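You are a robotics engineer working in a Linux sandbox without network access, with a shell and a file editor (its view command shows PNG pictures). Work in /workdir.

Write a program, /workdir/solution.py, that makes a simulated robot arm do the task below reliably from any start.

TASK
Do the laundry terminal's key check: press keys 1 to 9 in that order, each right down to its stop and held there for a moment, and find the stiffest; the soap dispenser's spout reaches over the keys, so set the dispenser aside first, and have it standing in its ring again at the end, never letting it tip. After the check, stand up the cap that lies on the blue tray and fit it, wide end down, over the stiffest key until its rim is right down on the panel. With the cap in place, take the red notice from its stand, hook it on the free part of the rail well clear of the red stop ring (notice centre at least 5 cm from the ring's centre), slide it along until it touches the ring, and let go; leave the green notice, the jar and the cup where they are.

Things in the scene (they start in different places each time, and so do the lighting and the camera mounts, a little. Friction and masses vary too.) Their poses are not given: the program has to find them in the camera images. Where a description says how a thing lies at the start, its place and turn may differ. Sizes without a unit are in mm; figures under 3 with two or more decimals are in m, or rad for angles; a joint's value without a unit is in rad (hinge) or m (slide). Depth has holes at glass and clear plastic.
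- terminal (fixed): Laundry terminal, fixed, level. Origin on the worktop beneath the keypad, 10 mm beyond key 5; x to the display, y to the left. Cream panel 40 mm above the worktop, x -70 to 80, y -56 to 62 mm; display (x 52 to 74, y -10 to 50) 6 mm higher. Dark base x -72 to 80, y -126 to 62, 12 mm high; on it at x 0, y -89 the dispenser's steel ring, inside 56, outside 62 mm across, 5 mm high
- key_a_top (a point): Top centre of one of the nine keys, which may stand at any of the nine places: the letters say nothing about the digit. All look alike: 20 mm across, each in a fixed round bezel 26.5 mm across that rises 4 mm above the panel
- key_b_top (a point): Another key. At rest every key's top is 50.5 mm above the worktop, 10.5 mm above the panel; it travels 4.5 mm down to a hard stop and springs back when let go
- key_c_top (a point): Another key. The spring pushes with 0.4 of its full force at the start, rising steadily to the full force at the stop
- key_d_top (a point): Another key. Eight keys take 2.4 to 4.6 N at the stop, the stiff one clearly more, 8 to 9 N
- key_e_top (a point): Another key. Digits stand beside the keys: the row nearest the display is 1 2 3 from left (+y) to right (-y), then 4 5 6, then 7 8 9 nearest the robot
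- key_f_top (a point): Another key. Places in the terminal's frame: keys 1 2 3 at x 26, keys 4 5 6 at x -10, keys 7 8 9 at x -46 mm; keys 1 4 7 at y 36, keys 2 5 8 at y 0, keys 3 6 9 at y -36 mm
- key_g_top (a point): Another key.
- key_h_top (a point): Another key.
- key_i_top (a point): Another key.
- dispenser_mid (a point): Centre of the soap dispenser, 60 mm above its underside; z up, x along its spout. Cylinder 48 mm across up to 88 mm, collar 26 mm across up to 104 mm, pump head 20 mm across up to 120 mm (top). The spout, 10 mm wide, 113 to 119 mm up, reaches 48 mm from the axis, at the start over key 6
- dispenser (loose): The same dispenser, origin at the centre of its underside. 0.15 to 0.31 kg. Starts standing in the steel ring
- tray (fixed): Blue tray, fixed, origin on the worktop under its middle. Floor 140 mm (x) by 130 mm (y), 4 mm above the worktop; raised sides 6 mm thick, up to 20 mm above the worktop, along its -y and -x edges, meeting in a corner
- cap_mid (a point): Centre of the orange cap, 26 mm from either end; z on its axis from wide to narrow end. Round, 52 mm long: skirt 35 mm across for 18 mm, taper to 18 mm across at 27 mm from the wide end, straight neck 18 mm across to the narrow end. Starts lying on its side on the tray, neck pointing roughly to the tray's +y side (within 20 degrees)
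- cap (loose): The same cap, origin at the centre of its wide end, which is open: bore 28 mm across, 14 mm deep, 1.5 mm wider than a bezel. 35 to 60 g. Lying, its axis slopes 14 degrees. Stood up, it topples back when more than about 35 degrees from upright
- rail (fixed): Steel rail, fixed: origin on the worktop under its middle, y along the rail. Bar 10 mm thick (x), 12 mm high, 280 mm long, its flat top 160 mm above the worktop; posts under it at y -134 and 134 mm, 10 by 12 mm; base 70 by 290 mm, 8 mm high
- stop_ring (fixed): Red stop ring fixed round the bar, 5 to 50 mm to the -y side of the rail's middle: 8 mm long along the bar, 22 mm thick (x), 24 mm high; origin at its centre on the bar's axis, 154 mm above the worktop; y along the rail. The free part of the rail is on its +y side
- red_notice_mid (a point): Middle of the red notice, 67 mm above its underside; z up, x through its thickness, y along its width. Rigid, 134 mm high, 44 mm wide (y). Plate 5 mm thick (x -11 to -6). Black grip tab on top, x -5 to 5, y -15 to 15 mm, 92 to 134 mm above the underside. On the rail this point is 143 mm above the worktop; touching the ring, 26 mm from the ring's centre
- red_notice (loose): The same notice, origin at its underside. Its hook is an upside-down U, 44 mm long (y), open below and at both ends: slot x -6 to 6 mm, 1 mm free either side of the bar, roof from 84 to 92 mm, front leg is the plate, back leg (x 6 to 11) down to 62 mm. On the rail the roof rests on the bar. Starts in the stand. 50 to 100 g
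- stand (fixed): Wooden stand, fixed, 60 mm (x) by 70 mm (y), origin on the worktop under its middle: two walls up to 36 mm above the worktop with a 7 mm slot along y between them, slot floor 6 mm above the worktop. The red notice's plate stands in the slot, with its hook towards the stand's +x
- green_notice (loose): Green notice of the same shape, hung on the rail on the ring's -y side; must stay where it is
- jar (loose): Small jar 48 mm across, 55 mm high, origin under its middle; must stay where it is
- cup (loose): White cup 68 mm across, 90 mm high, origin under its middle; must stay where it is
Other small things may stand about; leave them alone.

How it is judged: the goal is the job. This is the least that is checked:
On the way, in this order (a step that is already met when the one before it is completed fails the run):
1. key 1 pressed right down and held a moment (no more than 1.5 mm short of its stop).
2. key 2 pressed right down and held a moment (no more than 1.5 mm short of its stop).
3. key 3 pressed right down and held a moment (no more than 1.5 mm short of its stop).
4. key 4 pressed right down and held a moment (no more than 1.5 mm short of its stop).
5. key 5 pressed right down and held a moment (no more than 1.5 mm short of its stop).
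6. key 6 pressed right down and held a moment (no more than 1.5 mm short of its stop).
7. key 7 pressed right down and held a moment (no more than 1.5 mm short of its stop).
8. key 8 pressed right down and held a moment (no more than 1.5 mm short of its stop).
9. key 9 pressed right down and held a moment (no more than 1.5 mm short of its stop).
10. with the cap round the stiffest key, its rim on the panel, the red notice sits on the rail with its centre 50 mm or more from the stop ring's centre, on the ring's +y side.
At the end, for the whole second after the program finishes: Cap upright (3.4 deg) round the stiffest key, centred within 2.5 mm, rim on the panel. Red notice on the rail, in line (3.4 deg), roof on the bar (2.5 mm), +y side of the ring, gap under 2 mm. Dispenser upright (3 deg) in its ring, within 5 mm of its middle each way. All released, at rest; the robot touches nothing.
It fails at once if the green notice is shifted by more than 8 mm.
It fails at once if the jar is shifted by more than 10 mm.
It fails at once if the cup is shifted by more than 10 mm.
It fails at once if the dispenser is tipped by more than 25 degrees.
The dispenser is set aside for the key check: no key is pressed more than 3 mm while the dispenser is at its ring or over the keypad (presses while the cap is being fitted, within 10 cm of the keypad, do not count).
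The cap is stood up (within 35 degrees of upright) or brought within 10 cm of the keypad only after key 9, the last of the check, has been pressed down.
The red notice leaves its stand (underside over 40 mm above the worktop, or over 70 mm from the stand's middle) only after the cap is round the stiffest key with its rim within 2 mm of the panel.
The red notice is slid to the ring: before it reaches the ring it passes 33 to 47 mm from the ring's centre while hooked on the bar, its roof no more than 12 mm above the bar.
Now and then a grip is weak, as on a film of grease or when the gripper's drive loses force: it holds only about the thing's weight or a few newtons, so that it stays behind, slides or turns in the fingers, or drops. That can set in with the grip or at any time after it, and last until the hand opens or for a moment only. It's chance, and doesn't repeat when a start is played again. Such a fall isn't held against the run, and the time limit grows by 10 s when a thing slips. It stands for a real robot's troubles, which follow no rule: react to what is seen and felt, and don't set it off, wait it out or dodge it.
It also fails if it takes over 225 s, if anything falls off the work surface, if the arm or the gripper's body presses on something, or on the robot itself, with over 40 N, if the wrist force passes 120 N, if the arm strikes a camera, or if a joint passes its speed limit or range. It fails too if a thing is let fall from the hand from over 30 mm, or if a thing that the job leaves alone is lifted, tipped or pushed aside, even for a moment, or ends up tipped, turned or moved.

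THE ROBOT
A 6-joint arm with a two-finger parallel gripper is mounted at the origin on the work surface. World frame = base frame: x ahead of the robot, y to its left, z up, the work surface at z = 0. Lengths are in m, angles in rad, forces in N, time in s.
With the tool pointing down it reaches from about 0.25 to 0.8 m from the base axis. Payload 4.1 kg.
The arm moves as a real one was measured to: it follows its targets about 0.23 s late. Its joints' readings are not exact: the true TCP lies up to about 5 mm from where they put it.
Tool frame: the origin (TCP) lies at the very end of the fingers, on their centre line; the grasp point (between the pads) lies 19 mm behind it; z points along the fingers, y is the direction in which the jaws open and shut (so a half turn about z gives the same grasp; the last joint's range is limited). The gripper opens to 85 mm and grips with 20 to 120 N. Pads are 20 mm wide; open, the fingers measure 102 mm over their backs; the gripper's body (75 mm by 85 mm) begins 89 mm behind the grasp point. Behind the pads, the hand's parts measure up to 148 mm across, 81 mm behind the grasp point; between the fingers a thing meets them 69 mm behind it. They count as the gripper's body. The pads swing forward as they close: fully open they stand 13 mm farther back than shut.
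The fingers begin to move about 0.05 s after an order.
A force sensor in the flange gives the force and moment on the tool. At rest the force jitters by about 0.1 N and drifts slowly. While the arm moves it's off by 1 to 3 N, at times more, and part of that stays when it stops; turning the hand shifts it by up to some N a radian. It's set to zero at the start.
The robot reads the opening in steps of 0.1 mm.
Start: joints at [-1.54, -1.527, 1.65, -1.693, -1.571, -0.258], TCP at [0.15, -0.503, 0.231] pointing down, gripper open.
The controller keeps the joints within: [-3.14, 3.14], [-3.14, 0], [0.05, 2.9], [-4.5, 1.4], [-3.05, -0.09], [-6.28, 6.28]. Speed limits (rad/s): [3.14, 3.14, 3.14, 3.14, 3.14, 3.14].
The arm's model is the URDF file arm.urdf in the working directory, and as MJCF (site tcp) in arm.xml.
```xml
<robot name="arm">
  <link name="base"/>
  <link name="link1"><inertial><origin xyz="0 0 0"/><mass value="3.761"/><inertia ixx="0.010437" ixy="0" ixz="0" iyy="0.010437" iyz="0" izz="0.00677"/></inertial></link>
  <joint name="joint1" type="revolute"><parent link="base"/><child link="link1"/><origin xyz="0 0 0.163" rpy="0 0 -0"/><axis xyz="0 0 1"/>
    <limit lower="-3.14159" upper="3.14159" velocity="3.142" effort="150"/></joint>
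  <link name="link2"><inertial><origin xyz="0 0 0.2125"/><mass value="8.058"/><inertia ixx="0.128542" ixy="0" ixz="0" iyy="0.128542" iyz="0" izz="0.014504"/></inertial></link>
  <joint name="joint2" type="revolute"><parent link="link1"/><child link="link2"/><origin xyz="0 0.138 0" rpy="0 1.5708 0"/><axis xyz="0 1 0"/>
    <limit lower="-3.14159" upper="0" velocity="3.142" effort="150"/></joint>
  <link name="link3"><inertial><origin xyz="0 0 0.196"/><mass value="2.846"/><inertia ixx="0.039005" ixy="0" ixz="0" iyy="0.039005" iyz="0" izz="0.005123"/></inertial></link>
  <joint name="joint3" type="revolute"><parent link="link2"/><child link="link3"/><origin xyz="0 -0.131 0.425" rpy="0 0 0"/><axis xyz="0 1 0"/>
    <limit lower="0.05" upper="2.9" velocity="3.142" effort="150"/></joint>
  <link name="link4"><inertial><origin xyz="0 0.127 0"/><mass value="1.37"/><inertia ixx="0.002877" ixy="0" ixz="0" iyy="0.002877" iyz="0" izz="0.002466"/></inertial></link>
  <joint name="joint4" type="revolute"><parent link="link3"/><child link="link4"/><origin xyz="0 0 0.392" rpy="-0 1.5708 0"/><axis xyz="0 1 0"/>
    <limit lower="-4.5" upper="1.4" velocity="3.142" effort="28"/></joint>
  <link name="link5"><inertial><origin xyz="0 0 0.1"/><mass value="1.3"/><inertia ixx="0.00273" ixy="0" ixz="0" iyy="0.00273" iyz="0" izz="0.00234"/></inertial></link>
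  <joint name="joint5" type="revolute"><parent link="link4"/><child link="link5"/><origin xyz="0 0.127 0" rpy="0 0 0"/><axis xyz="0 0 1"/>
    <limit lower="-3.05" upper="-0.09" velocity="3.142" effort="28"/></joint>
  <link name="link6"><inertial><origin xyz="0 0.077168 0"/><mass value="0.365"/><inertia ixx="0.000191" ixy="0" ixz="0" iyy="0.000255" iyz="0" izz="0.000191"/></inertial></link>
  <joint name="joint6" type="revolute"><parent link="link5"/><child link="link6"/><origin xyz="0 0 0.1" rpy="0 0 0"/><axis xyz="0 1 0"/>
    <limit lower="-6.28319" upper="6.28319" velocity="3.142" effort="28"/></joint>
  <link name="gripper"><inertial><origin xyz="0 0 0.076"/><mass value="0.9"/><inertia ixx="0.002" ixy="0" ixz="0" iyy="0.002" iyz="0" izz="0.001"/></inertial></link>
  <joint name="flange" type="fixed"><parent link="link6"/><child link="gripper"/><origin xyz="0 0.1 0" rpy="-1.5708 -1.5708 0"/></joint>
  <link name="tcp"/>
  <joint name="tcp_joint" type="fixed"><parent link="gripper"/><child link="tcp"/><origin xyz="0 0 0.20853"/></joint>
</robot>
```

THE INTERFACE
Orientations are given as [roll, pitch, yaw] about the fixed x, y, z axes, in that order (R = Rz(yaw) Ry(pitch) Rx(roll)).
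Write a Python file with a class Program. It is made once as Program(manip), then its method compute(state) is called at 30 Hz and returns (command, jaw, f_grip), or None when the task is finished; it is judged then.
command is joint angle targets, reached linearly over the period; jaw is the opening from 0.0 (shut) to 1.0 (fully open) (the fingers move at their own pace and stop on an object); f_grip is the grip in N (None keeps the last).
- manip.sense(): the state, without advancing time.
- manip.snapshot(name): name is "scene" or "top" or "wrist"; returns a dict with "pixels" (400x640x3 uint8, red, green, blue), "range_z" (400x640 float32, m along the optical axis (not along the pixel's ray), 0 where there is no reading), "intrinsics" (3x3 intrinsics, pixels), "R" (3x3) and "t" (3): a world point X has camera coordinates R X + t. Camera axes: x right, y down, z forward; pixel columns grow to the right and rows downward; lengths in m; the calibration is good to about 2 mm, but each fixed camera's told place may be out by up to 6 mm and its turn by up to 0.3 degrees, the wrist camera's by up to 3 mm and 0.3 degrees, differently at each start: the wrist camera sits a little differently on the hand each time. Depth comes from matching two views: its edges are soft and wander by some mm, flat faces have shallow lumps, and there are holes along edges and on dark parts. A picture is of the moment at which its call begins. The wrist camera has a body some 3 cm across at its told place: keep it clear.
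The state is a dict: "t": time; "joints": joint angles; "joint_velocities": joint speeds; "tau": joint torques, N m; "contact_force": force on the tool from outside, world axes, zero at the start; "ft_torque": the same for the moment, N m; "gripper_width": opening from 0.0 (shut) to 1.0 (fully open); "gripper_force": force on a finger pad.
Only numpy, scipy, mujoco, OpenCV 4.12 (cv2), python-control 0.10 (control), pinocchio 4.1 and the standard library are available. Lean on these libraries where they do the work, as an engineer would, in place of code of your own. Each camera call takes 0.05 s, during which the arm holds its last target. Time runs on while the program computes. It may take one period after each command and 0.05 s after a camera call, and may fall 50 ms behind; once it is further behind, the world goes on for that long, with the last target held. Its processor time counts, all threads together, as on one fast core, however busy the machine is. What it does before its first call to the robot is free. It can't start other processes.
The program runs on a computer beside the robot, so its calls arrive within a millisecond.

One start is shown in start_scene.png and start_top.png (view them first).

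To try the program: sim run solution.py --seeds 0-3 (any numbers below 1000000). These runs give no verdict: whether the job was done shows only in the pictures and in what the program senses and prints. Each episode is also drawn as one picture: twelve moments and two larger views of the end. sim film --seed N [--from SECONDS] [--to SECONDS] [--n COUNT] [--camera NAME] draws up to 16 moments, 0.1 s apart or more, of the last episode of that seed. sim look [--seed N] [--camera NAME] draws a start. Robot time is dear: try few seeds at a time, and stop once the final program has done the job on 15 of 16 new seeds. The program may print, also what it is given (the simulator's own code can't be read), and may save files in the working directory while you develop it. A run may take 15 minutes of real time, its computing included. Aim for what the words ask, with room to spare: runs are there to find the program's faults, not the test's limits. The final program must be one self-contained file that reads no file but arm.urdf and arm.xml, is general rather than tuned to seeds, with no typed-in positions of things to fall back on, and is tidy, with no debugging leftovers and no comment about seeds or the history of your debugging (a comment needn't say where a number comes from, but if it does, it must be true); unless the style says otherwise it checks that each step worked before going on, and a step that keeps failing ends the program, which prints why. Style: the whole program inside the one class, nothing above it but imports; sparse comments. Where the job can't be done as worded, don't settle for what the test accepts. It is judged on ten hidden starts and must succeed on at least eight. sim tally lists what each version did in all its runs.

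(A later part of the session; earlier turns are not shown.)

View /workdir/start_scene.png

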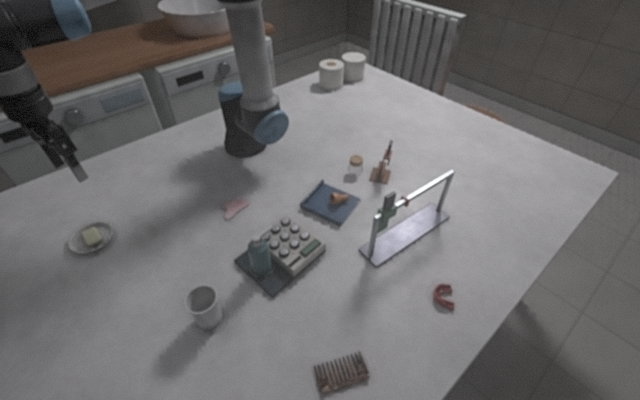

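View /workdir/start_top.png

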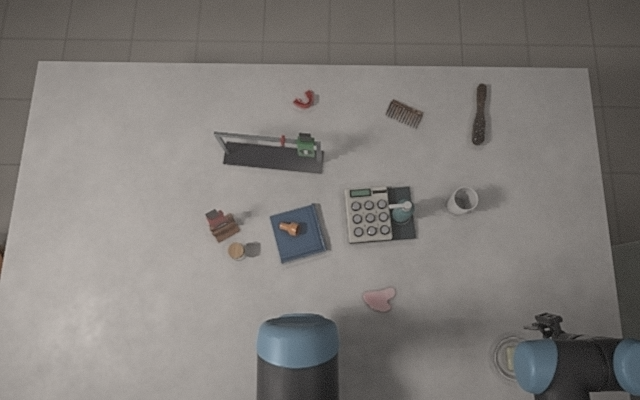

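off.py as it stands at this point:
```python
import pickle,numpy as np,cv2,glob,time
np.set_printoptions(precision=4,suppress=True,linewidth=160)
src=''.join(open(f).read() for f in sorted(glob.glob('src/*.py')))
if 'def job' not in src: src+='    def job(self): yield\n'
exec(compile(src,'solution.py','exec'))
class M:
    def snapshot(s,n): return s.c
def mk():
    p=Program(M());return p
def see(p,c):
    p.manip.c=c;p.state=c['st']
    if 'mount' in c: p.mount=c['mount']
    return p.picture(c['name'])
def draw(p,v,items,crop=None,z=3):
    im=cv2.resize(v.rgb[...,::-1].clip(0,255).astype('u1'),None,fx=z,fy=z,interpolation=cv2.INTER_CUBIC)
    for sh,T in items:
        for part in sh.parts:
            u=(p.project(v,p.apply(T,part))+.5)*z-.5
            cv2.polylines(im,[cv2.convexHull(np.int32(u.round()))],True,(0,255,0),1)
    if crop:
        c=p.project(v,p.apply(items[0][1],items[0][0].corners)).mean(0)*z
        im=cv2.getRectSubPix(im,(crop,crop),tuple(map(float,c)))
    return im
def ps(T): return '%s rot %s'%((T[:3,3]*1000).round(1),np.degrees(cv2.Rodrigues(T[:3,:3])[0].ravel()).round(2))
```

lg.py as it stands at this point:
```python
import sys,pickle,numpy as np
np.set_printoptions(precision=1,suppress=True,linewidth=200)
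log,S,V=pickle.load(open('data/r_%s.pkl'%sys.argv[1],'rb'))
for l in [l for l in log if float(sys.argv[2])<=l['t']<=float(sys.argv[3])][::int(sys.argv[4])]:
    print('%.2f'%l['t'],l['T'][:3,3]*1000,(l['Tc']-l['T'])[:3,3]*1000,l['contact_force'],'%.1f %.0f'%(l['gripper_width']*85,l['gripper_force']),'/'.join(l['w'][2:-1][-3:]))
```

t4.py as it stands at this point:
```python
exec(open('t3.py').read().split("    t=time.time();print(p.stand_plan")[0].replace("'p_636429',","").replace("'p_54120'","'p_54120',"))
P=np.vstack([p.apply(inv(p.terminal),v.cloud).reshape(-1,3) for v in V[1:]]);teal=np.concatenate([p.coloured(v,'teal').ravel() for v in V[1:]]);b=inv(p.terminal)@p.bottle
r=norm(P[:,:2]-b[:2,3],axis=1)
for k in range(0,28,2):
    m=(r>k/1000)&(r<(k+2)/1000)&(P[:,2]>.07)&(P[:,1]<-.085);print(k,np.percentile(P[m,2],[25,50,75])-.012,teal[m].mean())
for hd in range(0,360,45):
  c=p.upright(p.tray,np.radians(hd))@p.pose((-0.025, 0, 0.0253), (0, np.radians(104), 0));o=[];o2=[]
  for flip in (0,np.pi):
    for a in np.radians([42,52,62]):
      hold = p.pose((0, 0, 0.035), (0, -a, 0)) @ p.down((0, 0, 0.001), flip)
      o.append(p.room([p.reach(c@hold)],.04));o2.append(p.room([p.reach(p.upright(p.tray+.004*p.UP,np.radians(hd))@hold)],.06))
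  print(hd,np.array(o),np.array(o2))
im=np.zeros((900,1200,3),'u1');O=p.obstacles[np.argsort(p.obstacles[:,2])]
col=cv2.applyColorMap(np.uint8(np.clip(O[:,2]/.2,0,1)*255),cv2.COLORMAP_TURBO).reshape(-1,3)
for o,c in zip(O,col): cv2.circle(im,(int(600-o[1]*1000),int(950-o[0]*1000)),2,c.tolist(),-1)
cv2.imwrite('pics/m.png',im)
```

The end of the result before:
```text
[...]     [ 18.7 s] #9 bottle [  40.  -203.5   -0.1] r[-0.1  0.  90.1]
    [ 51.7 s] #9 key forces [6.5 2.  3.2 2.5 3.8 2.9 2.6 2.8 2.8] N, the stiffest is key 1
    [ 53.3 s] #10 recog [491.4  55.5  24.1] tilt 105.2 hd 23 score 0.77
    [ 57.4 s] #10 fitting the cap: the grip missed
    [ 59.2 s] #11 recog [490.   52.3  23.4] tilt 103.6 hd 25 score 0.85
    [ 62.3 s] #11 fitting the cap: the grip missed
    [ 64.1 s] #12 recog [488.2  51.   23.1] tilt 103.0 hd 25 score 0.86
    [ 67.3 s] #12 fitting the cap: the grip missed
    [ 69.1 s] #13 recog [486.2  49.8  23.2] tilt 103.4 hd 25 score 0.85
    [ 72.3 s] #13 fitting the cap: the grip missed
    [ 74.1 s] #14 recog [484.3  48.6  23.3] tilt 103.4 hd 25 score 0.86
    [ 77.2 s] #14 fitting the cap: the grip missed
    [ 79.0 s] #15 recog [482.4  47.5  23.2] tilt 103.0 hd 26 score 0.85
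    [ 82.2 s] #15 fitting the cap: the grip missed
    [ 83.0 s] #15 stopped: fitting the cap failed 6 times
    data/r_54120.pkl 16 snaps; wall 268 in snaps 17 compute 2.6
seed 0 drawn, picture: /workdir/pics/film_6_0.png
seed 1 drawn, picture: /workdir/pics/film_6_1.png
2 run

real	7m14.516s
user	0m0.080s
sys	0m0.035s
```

View /workdir/pics/film_6_0.png

```bash
cd /workdir; cat > sn.py <<'E'
from off import *
import sys
I=[]
for a in sys.argv[1:]:
    f,n=a.split(':');log,S,V=pickle.load(open(f'data/r_{f}.pkl','rb'))
    for i in n.split(','):
        im=S[int(i)]['pixels'][...,::-1].copy();cv2.putText(im,f'{f} #{i}',(5,20),0,.6,(0,255,255),1);I.append(im)
while len(I)%3:I.append(I[0]*0)
cv2.imwrite('pics/m.png',np.vstack([np.hstack(I[i:i+3]) for i in range(0,len(I),3)]))
E
python sn.py 636429:8,14,15,18,19,27,28,29,30 54120:7,8,10; python lg.py 54120 56.5 57.5 2;  python lg.py 636429 116.5 119 3; python lg.py 636429 125.5 130.5 3
```

View /workdir/pics/m.png

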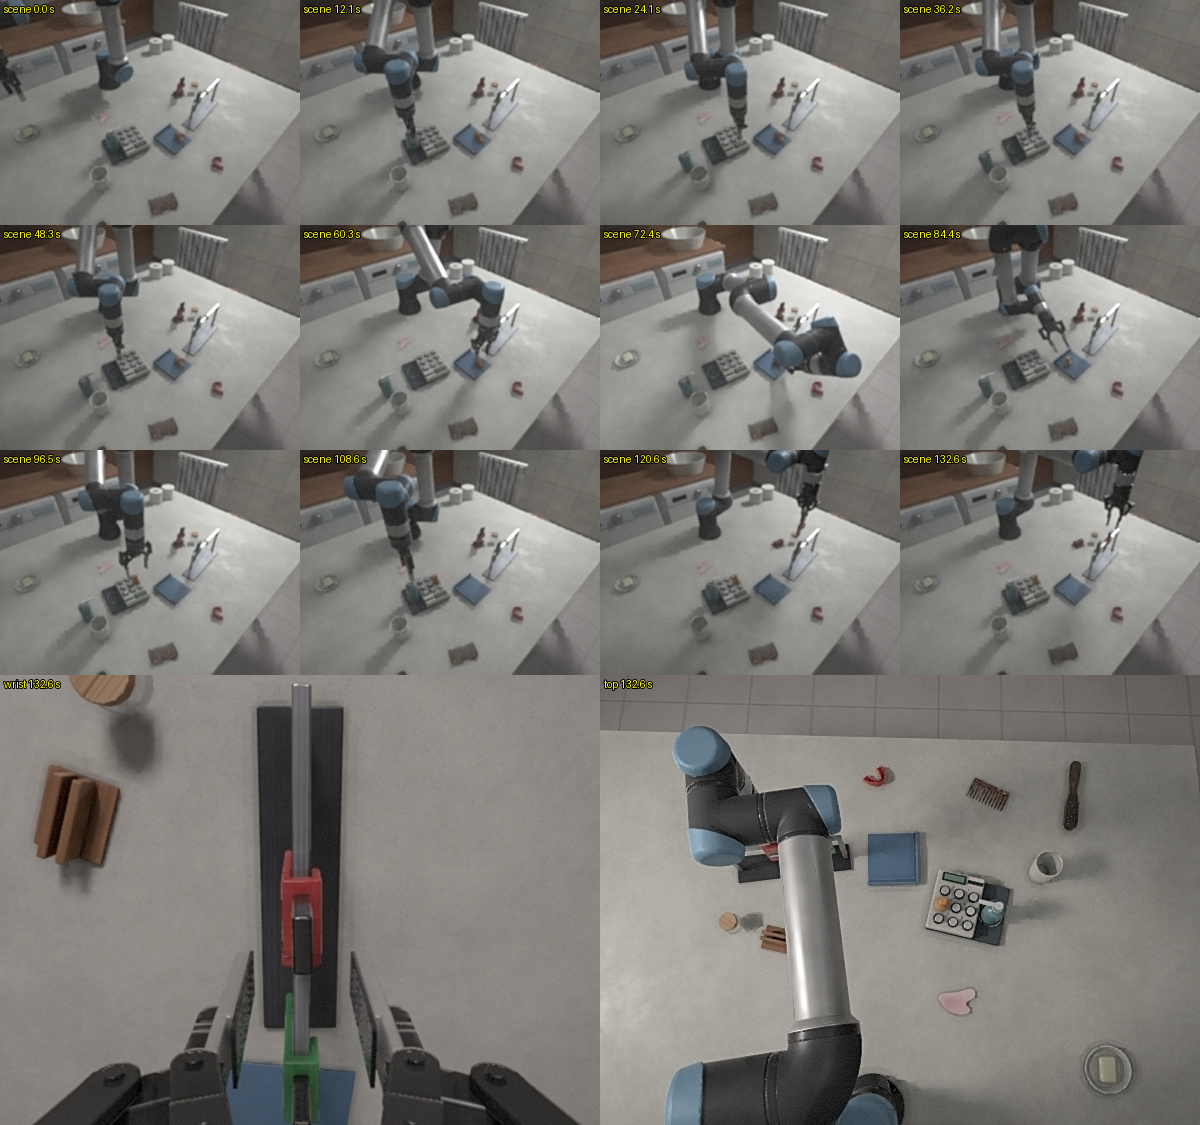

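```text
56.52 [523.3  69.2  21.7] [-0.   0.  -0.1] [0.9 8.2 0.6] 40.0 0 fit_cap/stand_cap/pick
56.58 [523.3  69.2  21.7] [ 0. -0. -0.] [0.9 8.4 0.5] 34.1 0 fit_cap/stand_cap/pick
56.65 [523.4  69.2  21.7] [-0. -0. -0.] [1.  8.3 0.4] 26.3 0 fit_cap/stand_cap/pick
56.72 [523.4  69.2  21.7] [-0. -0. -0.] [0.8 8.4 0.6] 26.0 0 fit_cap/stand_cap/pick
56.78 [523.3  69.2  21.6] [ 0. -0.  0.] [0.7 8.3 0.3] 26.0 0 fit_cap/stand_cap
56.85 [523.3  69.2  21.6] [ 0. -0.  0.] [0.6 8.4 0.5] 26.0 0 fit_cap/stand_cap
56.92 [523.4  69.2  21.7] [-0. -0. -0.] [0.8 8.2 0.4] 23.9 0 fit_cap/stand_cap
56.98 [523.3  69.2  21.6] [-0.  0.  0.] [0.7 8.3 0.5] 21.1 0 fit_cap/stand_cap
57.05 [523.4  69.2  21.7] [-0.  0. -0.] [1.  8.1 0.4] 18.5 1 fit_cap/stand_cap
57.12 [523.4  69.2  21.7] [-0. -0. -0.] [0.7 8.3 0.5] 15.8 0 fit_cap/stand_cap/pick
57.18 [523.4  69.2  21.7] [-0.  0. -0.] [0.8 8.5 1. ] 12.8 10 fit_cap/stand_cap/pick
57.25 [523.4  69.2  21.7] [-0.1 -0.  -0.1] [0.8 8.4 0.9] 8.7 33 fit_cap/stand_cap/pick
57.32 [523.4  69.2  21.7] [-0.1  0.  -0. ] [1.  8.4 0.6] 8.7 33 fit_cap/stand_cap/pick
57.38 [523.4  69.2  21.7] [-0.  0. -0.] [0.9 8.3 0.9] 8.7 33 recover/let_go
57.45 [523.4  69.2  21.6] [-0.  0.  0.] [0.8 8.3 0.5] 14.6 0 recover/let_go
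116.50 [403.4 251.9 153.5] [ -1.2   0.1 -18.2] [ -7.3 -14.    1.1] 40.0 0 pick/move/follow
116.60 [402.8 252.  142.7] [ -1.4   0.2 -21.7] [ -7.5 -13.8   0.3] 40.0 0 pick/move/follow
116.70 [402.  252.1 129.3] [ -1.2   0.2 -18.9] [ -6.8 -15.3   1.1] 40.0 0 pick/move/follow
116.80 [401.1 252.2 117. ] [ -0.6   0.1 -11.2] [ -6.2 -13.7  -0.5] 40.0 0 pick/move/follow
116.90 [400.6 252.3 109.2] [-0.1  0.1 -3.8] [ -6.  -14.8   0.9] 40.0 0 pick/settle/wait
117.00 [400.4 252.3 106.3] [ 0.  0. -1.] [ -5.9 -14.7   0.5] 40.0 0 pick/settle/wait
117.10 [400.5 252.3 105.7] [-0.   0.  -0.3] [ -6.7 -14.4   0.9] 40.0 0 hang_notice/pick/settle
117.20 [400.5 252.4 105.4] [-0.   0.  -0.1] [ -6.9 -14.5   0.8] 40.0 0 hang_notice/pick
117.30 [400.5 252.4 105.4] [-0.   0.  -0.1] [ -6.5 -14.5   0.6] 34.1 0 hang_notice/pick
117.40 [400.5 252.4 105.4] [-0. -0. -0.] [ -6.8 -14.3   0.6] 19.4 0 hang_notice/pick
117.50 [400.5 252.4 105.3] [ 0. -0.  0.] [ -6.5 -14.8   0.6] 18.0 0 hang_notice/pick
117.60 [400.5 252.4 105.4] [-0. -0. -0.] [ -6.5 -14.7   0.6] 18.0 0 hang_notice
117.70 [400.5 252.4 105.3] [ 0. -0.  0.] [ -6.5 -14.5   0.6] 15.8 0 hang_notice
117.80 [400.5 252.4 105.3] [ 0. -0.  0.] [ -6.5 -14.7   0.6] 11.8 0 hang_notice
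117.90 [400.4 252.4 105.5] [ 0.1 -0.1 -0.1] [ -9.5 -14.6   7.4] 8.4 34 hang_notice/pick
118.00 [400.4 252.5 105.6] [ 0.1 -0.1 -0.2] [ -9.7 -14.1   6.3] 7.6 50 hang_notice/pick
118.10 [400.4 252.5 105.6] [ 0.1 -0.1 -0.2] [ -9.5 -14.2   6.4] 7.6 50 hang_notice/pick
118.20 [400.4 252.5 105.6] [ 0.2 -0.1  1.3] [ -9.7 -14.3   6.4] 7.6 50 hang_notice/move/follow
118.30 [400.1 252.4 105.8] [ 0.9 -0.1  7. ] [ -8.9 -13.4  -5.5] 7.6 48 hang_notice/move/follow
118.40 [400.1 252.2 109.3] [1.1 0.  9.5] [ -8.3 -13.8  -4.8] 7.6 48 hang_notice/move/follow
118.50 [400.7 252.2 115.1] [ 0.6 -0.   5.2] [ -7.8 -14.3  -2.1] 7.6 49 hang_notice/move/follow
118.60 [401.  252.2 118.8] [ 0.3 -0.   1.5] [ -7.6 -14.4  -1.5] 7.6 49 inspect_grip/settle/wait
118.70 [401.1 252.2 119.8] [ 0.3 -0.   0.6] [ -7.8 -14.3  -1.5] 7.6 49 inspect_grip/inspect_grip/settle
118.80 [401.1 252.2 120. ] [ 0.3 -0.   0.3] [ -7.8 -14.2  -1.7] 7.6 49 inspect_grip/inspect_grip/settle
118.95 [401.1 252.2 120.1] [ 0.3 -0.   0.8] [ -7.4 -14.2  -1.6] 7.6 49 hang_notice/move/follow
125.50 [574.1 294.4 176.2] [ 0.1  0.  -0.7] [ -4.4 -15.3   3.2] 7.6 49 hook/feel/feel
125.60 [574.3 294.5 176.2] [-0.1 -0.   0. ] [ -5.5 -15.9   6.5] 7.6 50 feel/feel/wait
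125.70 [574.2 294.5 176.2] [-0. -0. -0.] [ -3.8 -15.5   1.2] 7.6 49 feel/feel/wait
125.80 [574.2 294.4 176.2] [-0.1 -0.  -0. ] [ -3.5 -15.4   1. ] 7.6 49 feel/feel/wait
125.90 [574.2 294.4 176.3] [-0.1 -0.  -0.1] [ -3.7 -15.3   0.9] 7.6 49 hang_notice/hook/wait
126.00 [574.2 294.4 176.3] [-0.1 -0.  -0.1] [ -3.5 -15.6   1. ] 7.6 49 hang_notice/hook/wait
126.10 [574.2 294.4 176.2] [-0.1 -0.  -0. ] [ -3.7 -15.6   0.8] 7.6 49 hang_notice/hook/wait
126.20 [574.2 294.4 176.3] [-0.1 -0.   0.6] [ -3.7 -15.6   0.9] 7.6 49 slide/move/follow
126.30 [574.1 294.4 176.4] [0.1 0.  0.8] [ -3.8 -15.7  -0.5] 7.6 49 slide/move/follow
126.40 [574.1 294.4 176.9] [ 0.1 -0.4  0.3] [ -4.3 -15.5  -0.8] 7.6 49 slide/move/follow
126.50 [574.2 294.2 177.1] [ 0.3 -1.7  0.1] [ -3.8 -15.6  -0.7] 7.6 49 slide/move/follow
126.60 [574.3 293.3 177.1] [ 0.6 -3.8  0.1] [ -3.8 -15.1  -0.4] 7.6 49 slide/move/follow
126.70 [574.6 291.1 177.1] [ 0.9 -6.1  0.1] [ -4.2 -15.4  -0.1] 7.6 49 slide/move/follow
126.80 [575.1 287.6 177.1] [ 1.3 -8.1  0.1] [ -4.2 -15.5  -1.3] 7.6 49 slide/move/follow
126.90 [575.9 282.7 177.1] [ 1.4 -9.5  0.1] [ -4.5 -14.8  -0.9] 7.6 49 slide/move/follow
127.00 [576.7 276.9 177.1] [  1.5 -10.1   0.1] [ -4.5 -15.7  -1. ] 7.6 49 slide/move/follow
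127.10 [577.6 270.7 177.1] [ 1.5 -9.7  0.1] [ -3.8 -15.5  -0. ] 7.6 49 slide/move/follow
127.20 [578.5 264.6 177.1] [ 1.3 -8.5  0.1] [ -4.  -15.   -0.9] 7.6 49 slide/move/follow
127.30 [579.3 259.2 177.1] [ 1.  -6.5  0.1] [ -3.9 -15.6  -1. ] 7.6 49 slide/move/follow
127.40 [579.9 254.9 177.1] [ 0.7 -4.3  0.1] [ -4.4 -16.2  -0.6] 7.6 49 slide/move/follow
127.50 [580.4 252.  177.1] [ 0.3 -2.1  0.1] [ -4.  -16.3  -0.8] 7.6 49 slide/move/follow
127.60 [580.6 250.6 177.1] [ 0.1 -0.7  0.1] [ -4.  -15.5  -0.5] 7.6 49 tare/settle/wait
127.70 [580.6 250.1 177.1] [ 0.1 -0.2  0.1] [ -4.2 -15.5  -0.6] 7.6 49 tare/settle/wait
127.80 [580.6 249.9 177.1] [ 0.1 -0.   0.1] [ -4.2 -15.4  -0.4] 7.6 49 feel/tare/force
127.90 [580.6 249.9 177.1] [ 0.1 -0.3  0.1] [ -4.1 -15.3  -0.8] 7.6 49 slide/feel/feel
128.00 [580.7 249.8 177.1] [ 0.1 -0.6  0.1] [ -4.  -14.9  -0.8] 7.6 49 slide/feel/feel
128.10 [580.7 249.4 177.1] [ 0.1 -0.6  0.1] [ -4.1 -15.   -0.6] 7.6 49 slide/feel/feel
128.20 [580.8 249.1 177.1] [ 0.1 -0.6  0.1] [ -4.3 -15.2  -0.8] 7.6 49 slide/feel/feel
128.30 [580.8 248.7 177.1] [ 0.1 -0.6  0.1] [ -4.2 -15.2  -0.8] 7.6 49 slide/feel/feel
128.40 [580.9 248.3 177.1] [ 0.1 -0.6  0.1] [ -3.9 -15.4  -0.4] 7.6 49 slide/feel/feel
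128.50 [580.9 247.9 177.1] [ 0.1 -0.6  0.1] [ -4.2 -14.9  -0.7] 7.6 49 slide/feel/feel
128.60 [581.  247.5 177.1] [ 0.1 -0.6  0.1] [ -3.9 -15.3  -0.9] 7.6 49 slide/feel/feel
128.70 [581.1 247.1 177.1] [ 0.1 -0.6  0.1] [ -4.  -15.4  -0.7] 7.6 49 slide/feel/feel
128.80 [581.1 246.7 177.1] [ 0.2 -0.6  0.1] [ -4.2 -15.4  -0.7] 7.6 49 slide/feel/feel
128.90 [581.2 246.3 177.1] [ 0.1 -0.6  0.1] [ -4.  -15.2  -0.7] 7.6 49 slide/feel/feel
129.00 [581.2 245.9 177.1] [ 0.2 -0.6  0.1] [ -3.9 -15.4  -0.8] 7.6 49 slide/feel/feel
129.10 [581.3 245.5 177.1] [ 0.1 -0.6  0.1] [ -4.  -15.1  -0.8] 7.6 49 slide/feel/feel
129.20 [581.3 245.1 177.1] [ 0.2 -0.6  0.1] [ -3.6 -15.   -0.6] 7.6 49 slide/feel/feel
129.30 [581.4 244.7 177.1] [ 0.1 -0.6  0.1] [ -3.8 -15.5  -0.8] 7.6 49 slide/feel/feel
129.40 [581.4 244.3 177.1] [ 0.2 -0.7  0.1] [ -3.9 -14.7  -0.7] 7.6 49 slide/feel/feel
129.50 [581.5 244.1 177.1] [ 0.2 -0.8  0.1] [ -4.  -12.9  -0.2] 7.6 49 slide/feel/feel
129.60 [581.5 244.  177.2] [0.1 0.1 0. ] [ -4.4 -11.7  -0.5] 7.6 49 feel/feel/wait
129.70 [581.4 244.2 177.1] [ 0.1 -0.2  0.1] [ -4.3 -13.3  -0.7] 7.6 49 feel/feel/wait
129.80 [581.4 244.3 177.1] [ 0.1 -0.2  0. ] [ -4.4 -13.6  -0.8] 7.6 49 slide/move/follow
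129.90 [581.4 244.3 177.1] [ 0.1 -0.2 -0.6] [ -4.3 -13.7  -0.8] 7.6 49 slide/move/follow
130.00 [581.5 244.3 176.8] [ 0.1 -0.2 -0.3] [ -4.3 -14.1  -0.6] 7.6 49 hang_notice/let_go
130.10 [581.5 244.1 176.6] [ 0.  -0.  -0.1] [ -3.9 -15.5  -0.1] 18.5 0 hang_notice/let_go
130.20 [581.5 244.1 176.5] [-0.  0. -0.] [ -4.1 -15.3   0.1] 33.4 0 hang_notice/let_go
130.30 [581.5 244.1 176.5] [ 0.  0. -0.] [ -4.1 -15.8  -0.3] 40.0 0 hang_notice/let_go
130.40 [581.5 244.1 176.5] [-0.  -0.   0.2] [ -4.3 -15.4  -0. ] 40.0 0 let_go/move/follow
130.50 [581.5 244.1 176.5] [0.1 0.  9.5] [ -4.3 -15.4  -0.4] 40.0 0 let_go/move/follow
```

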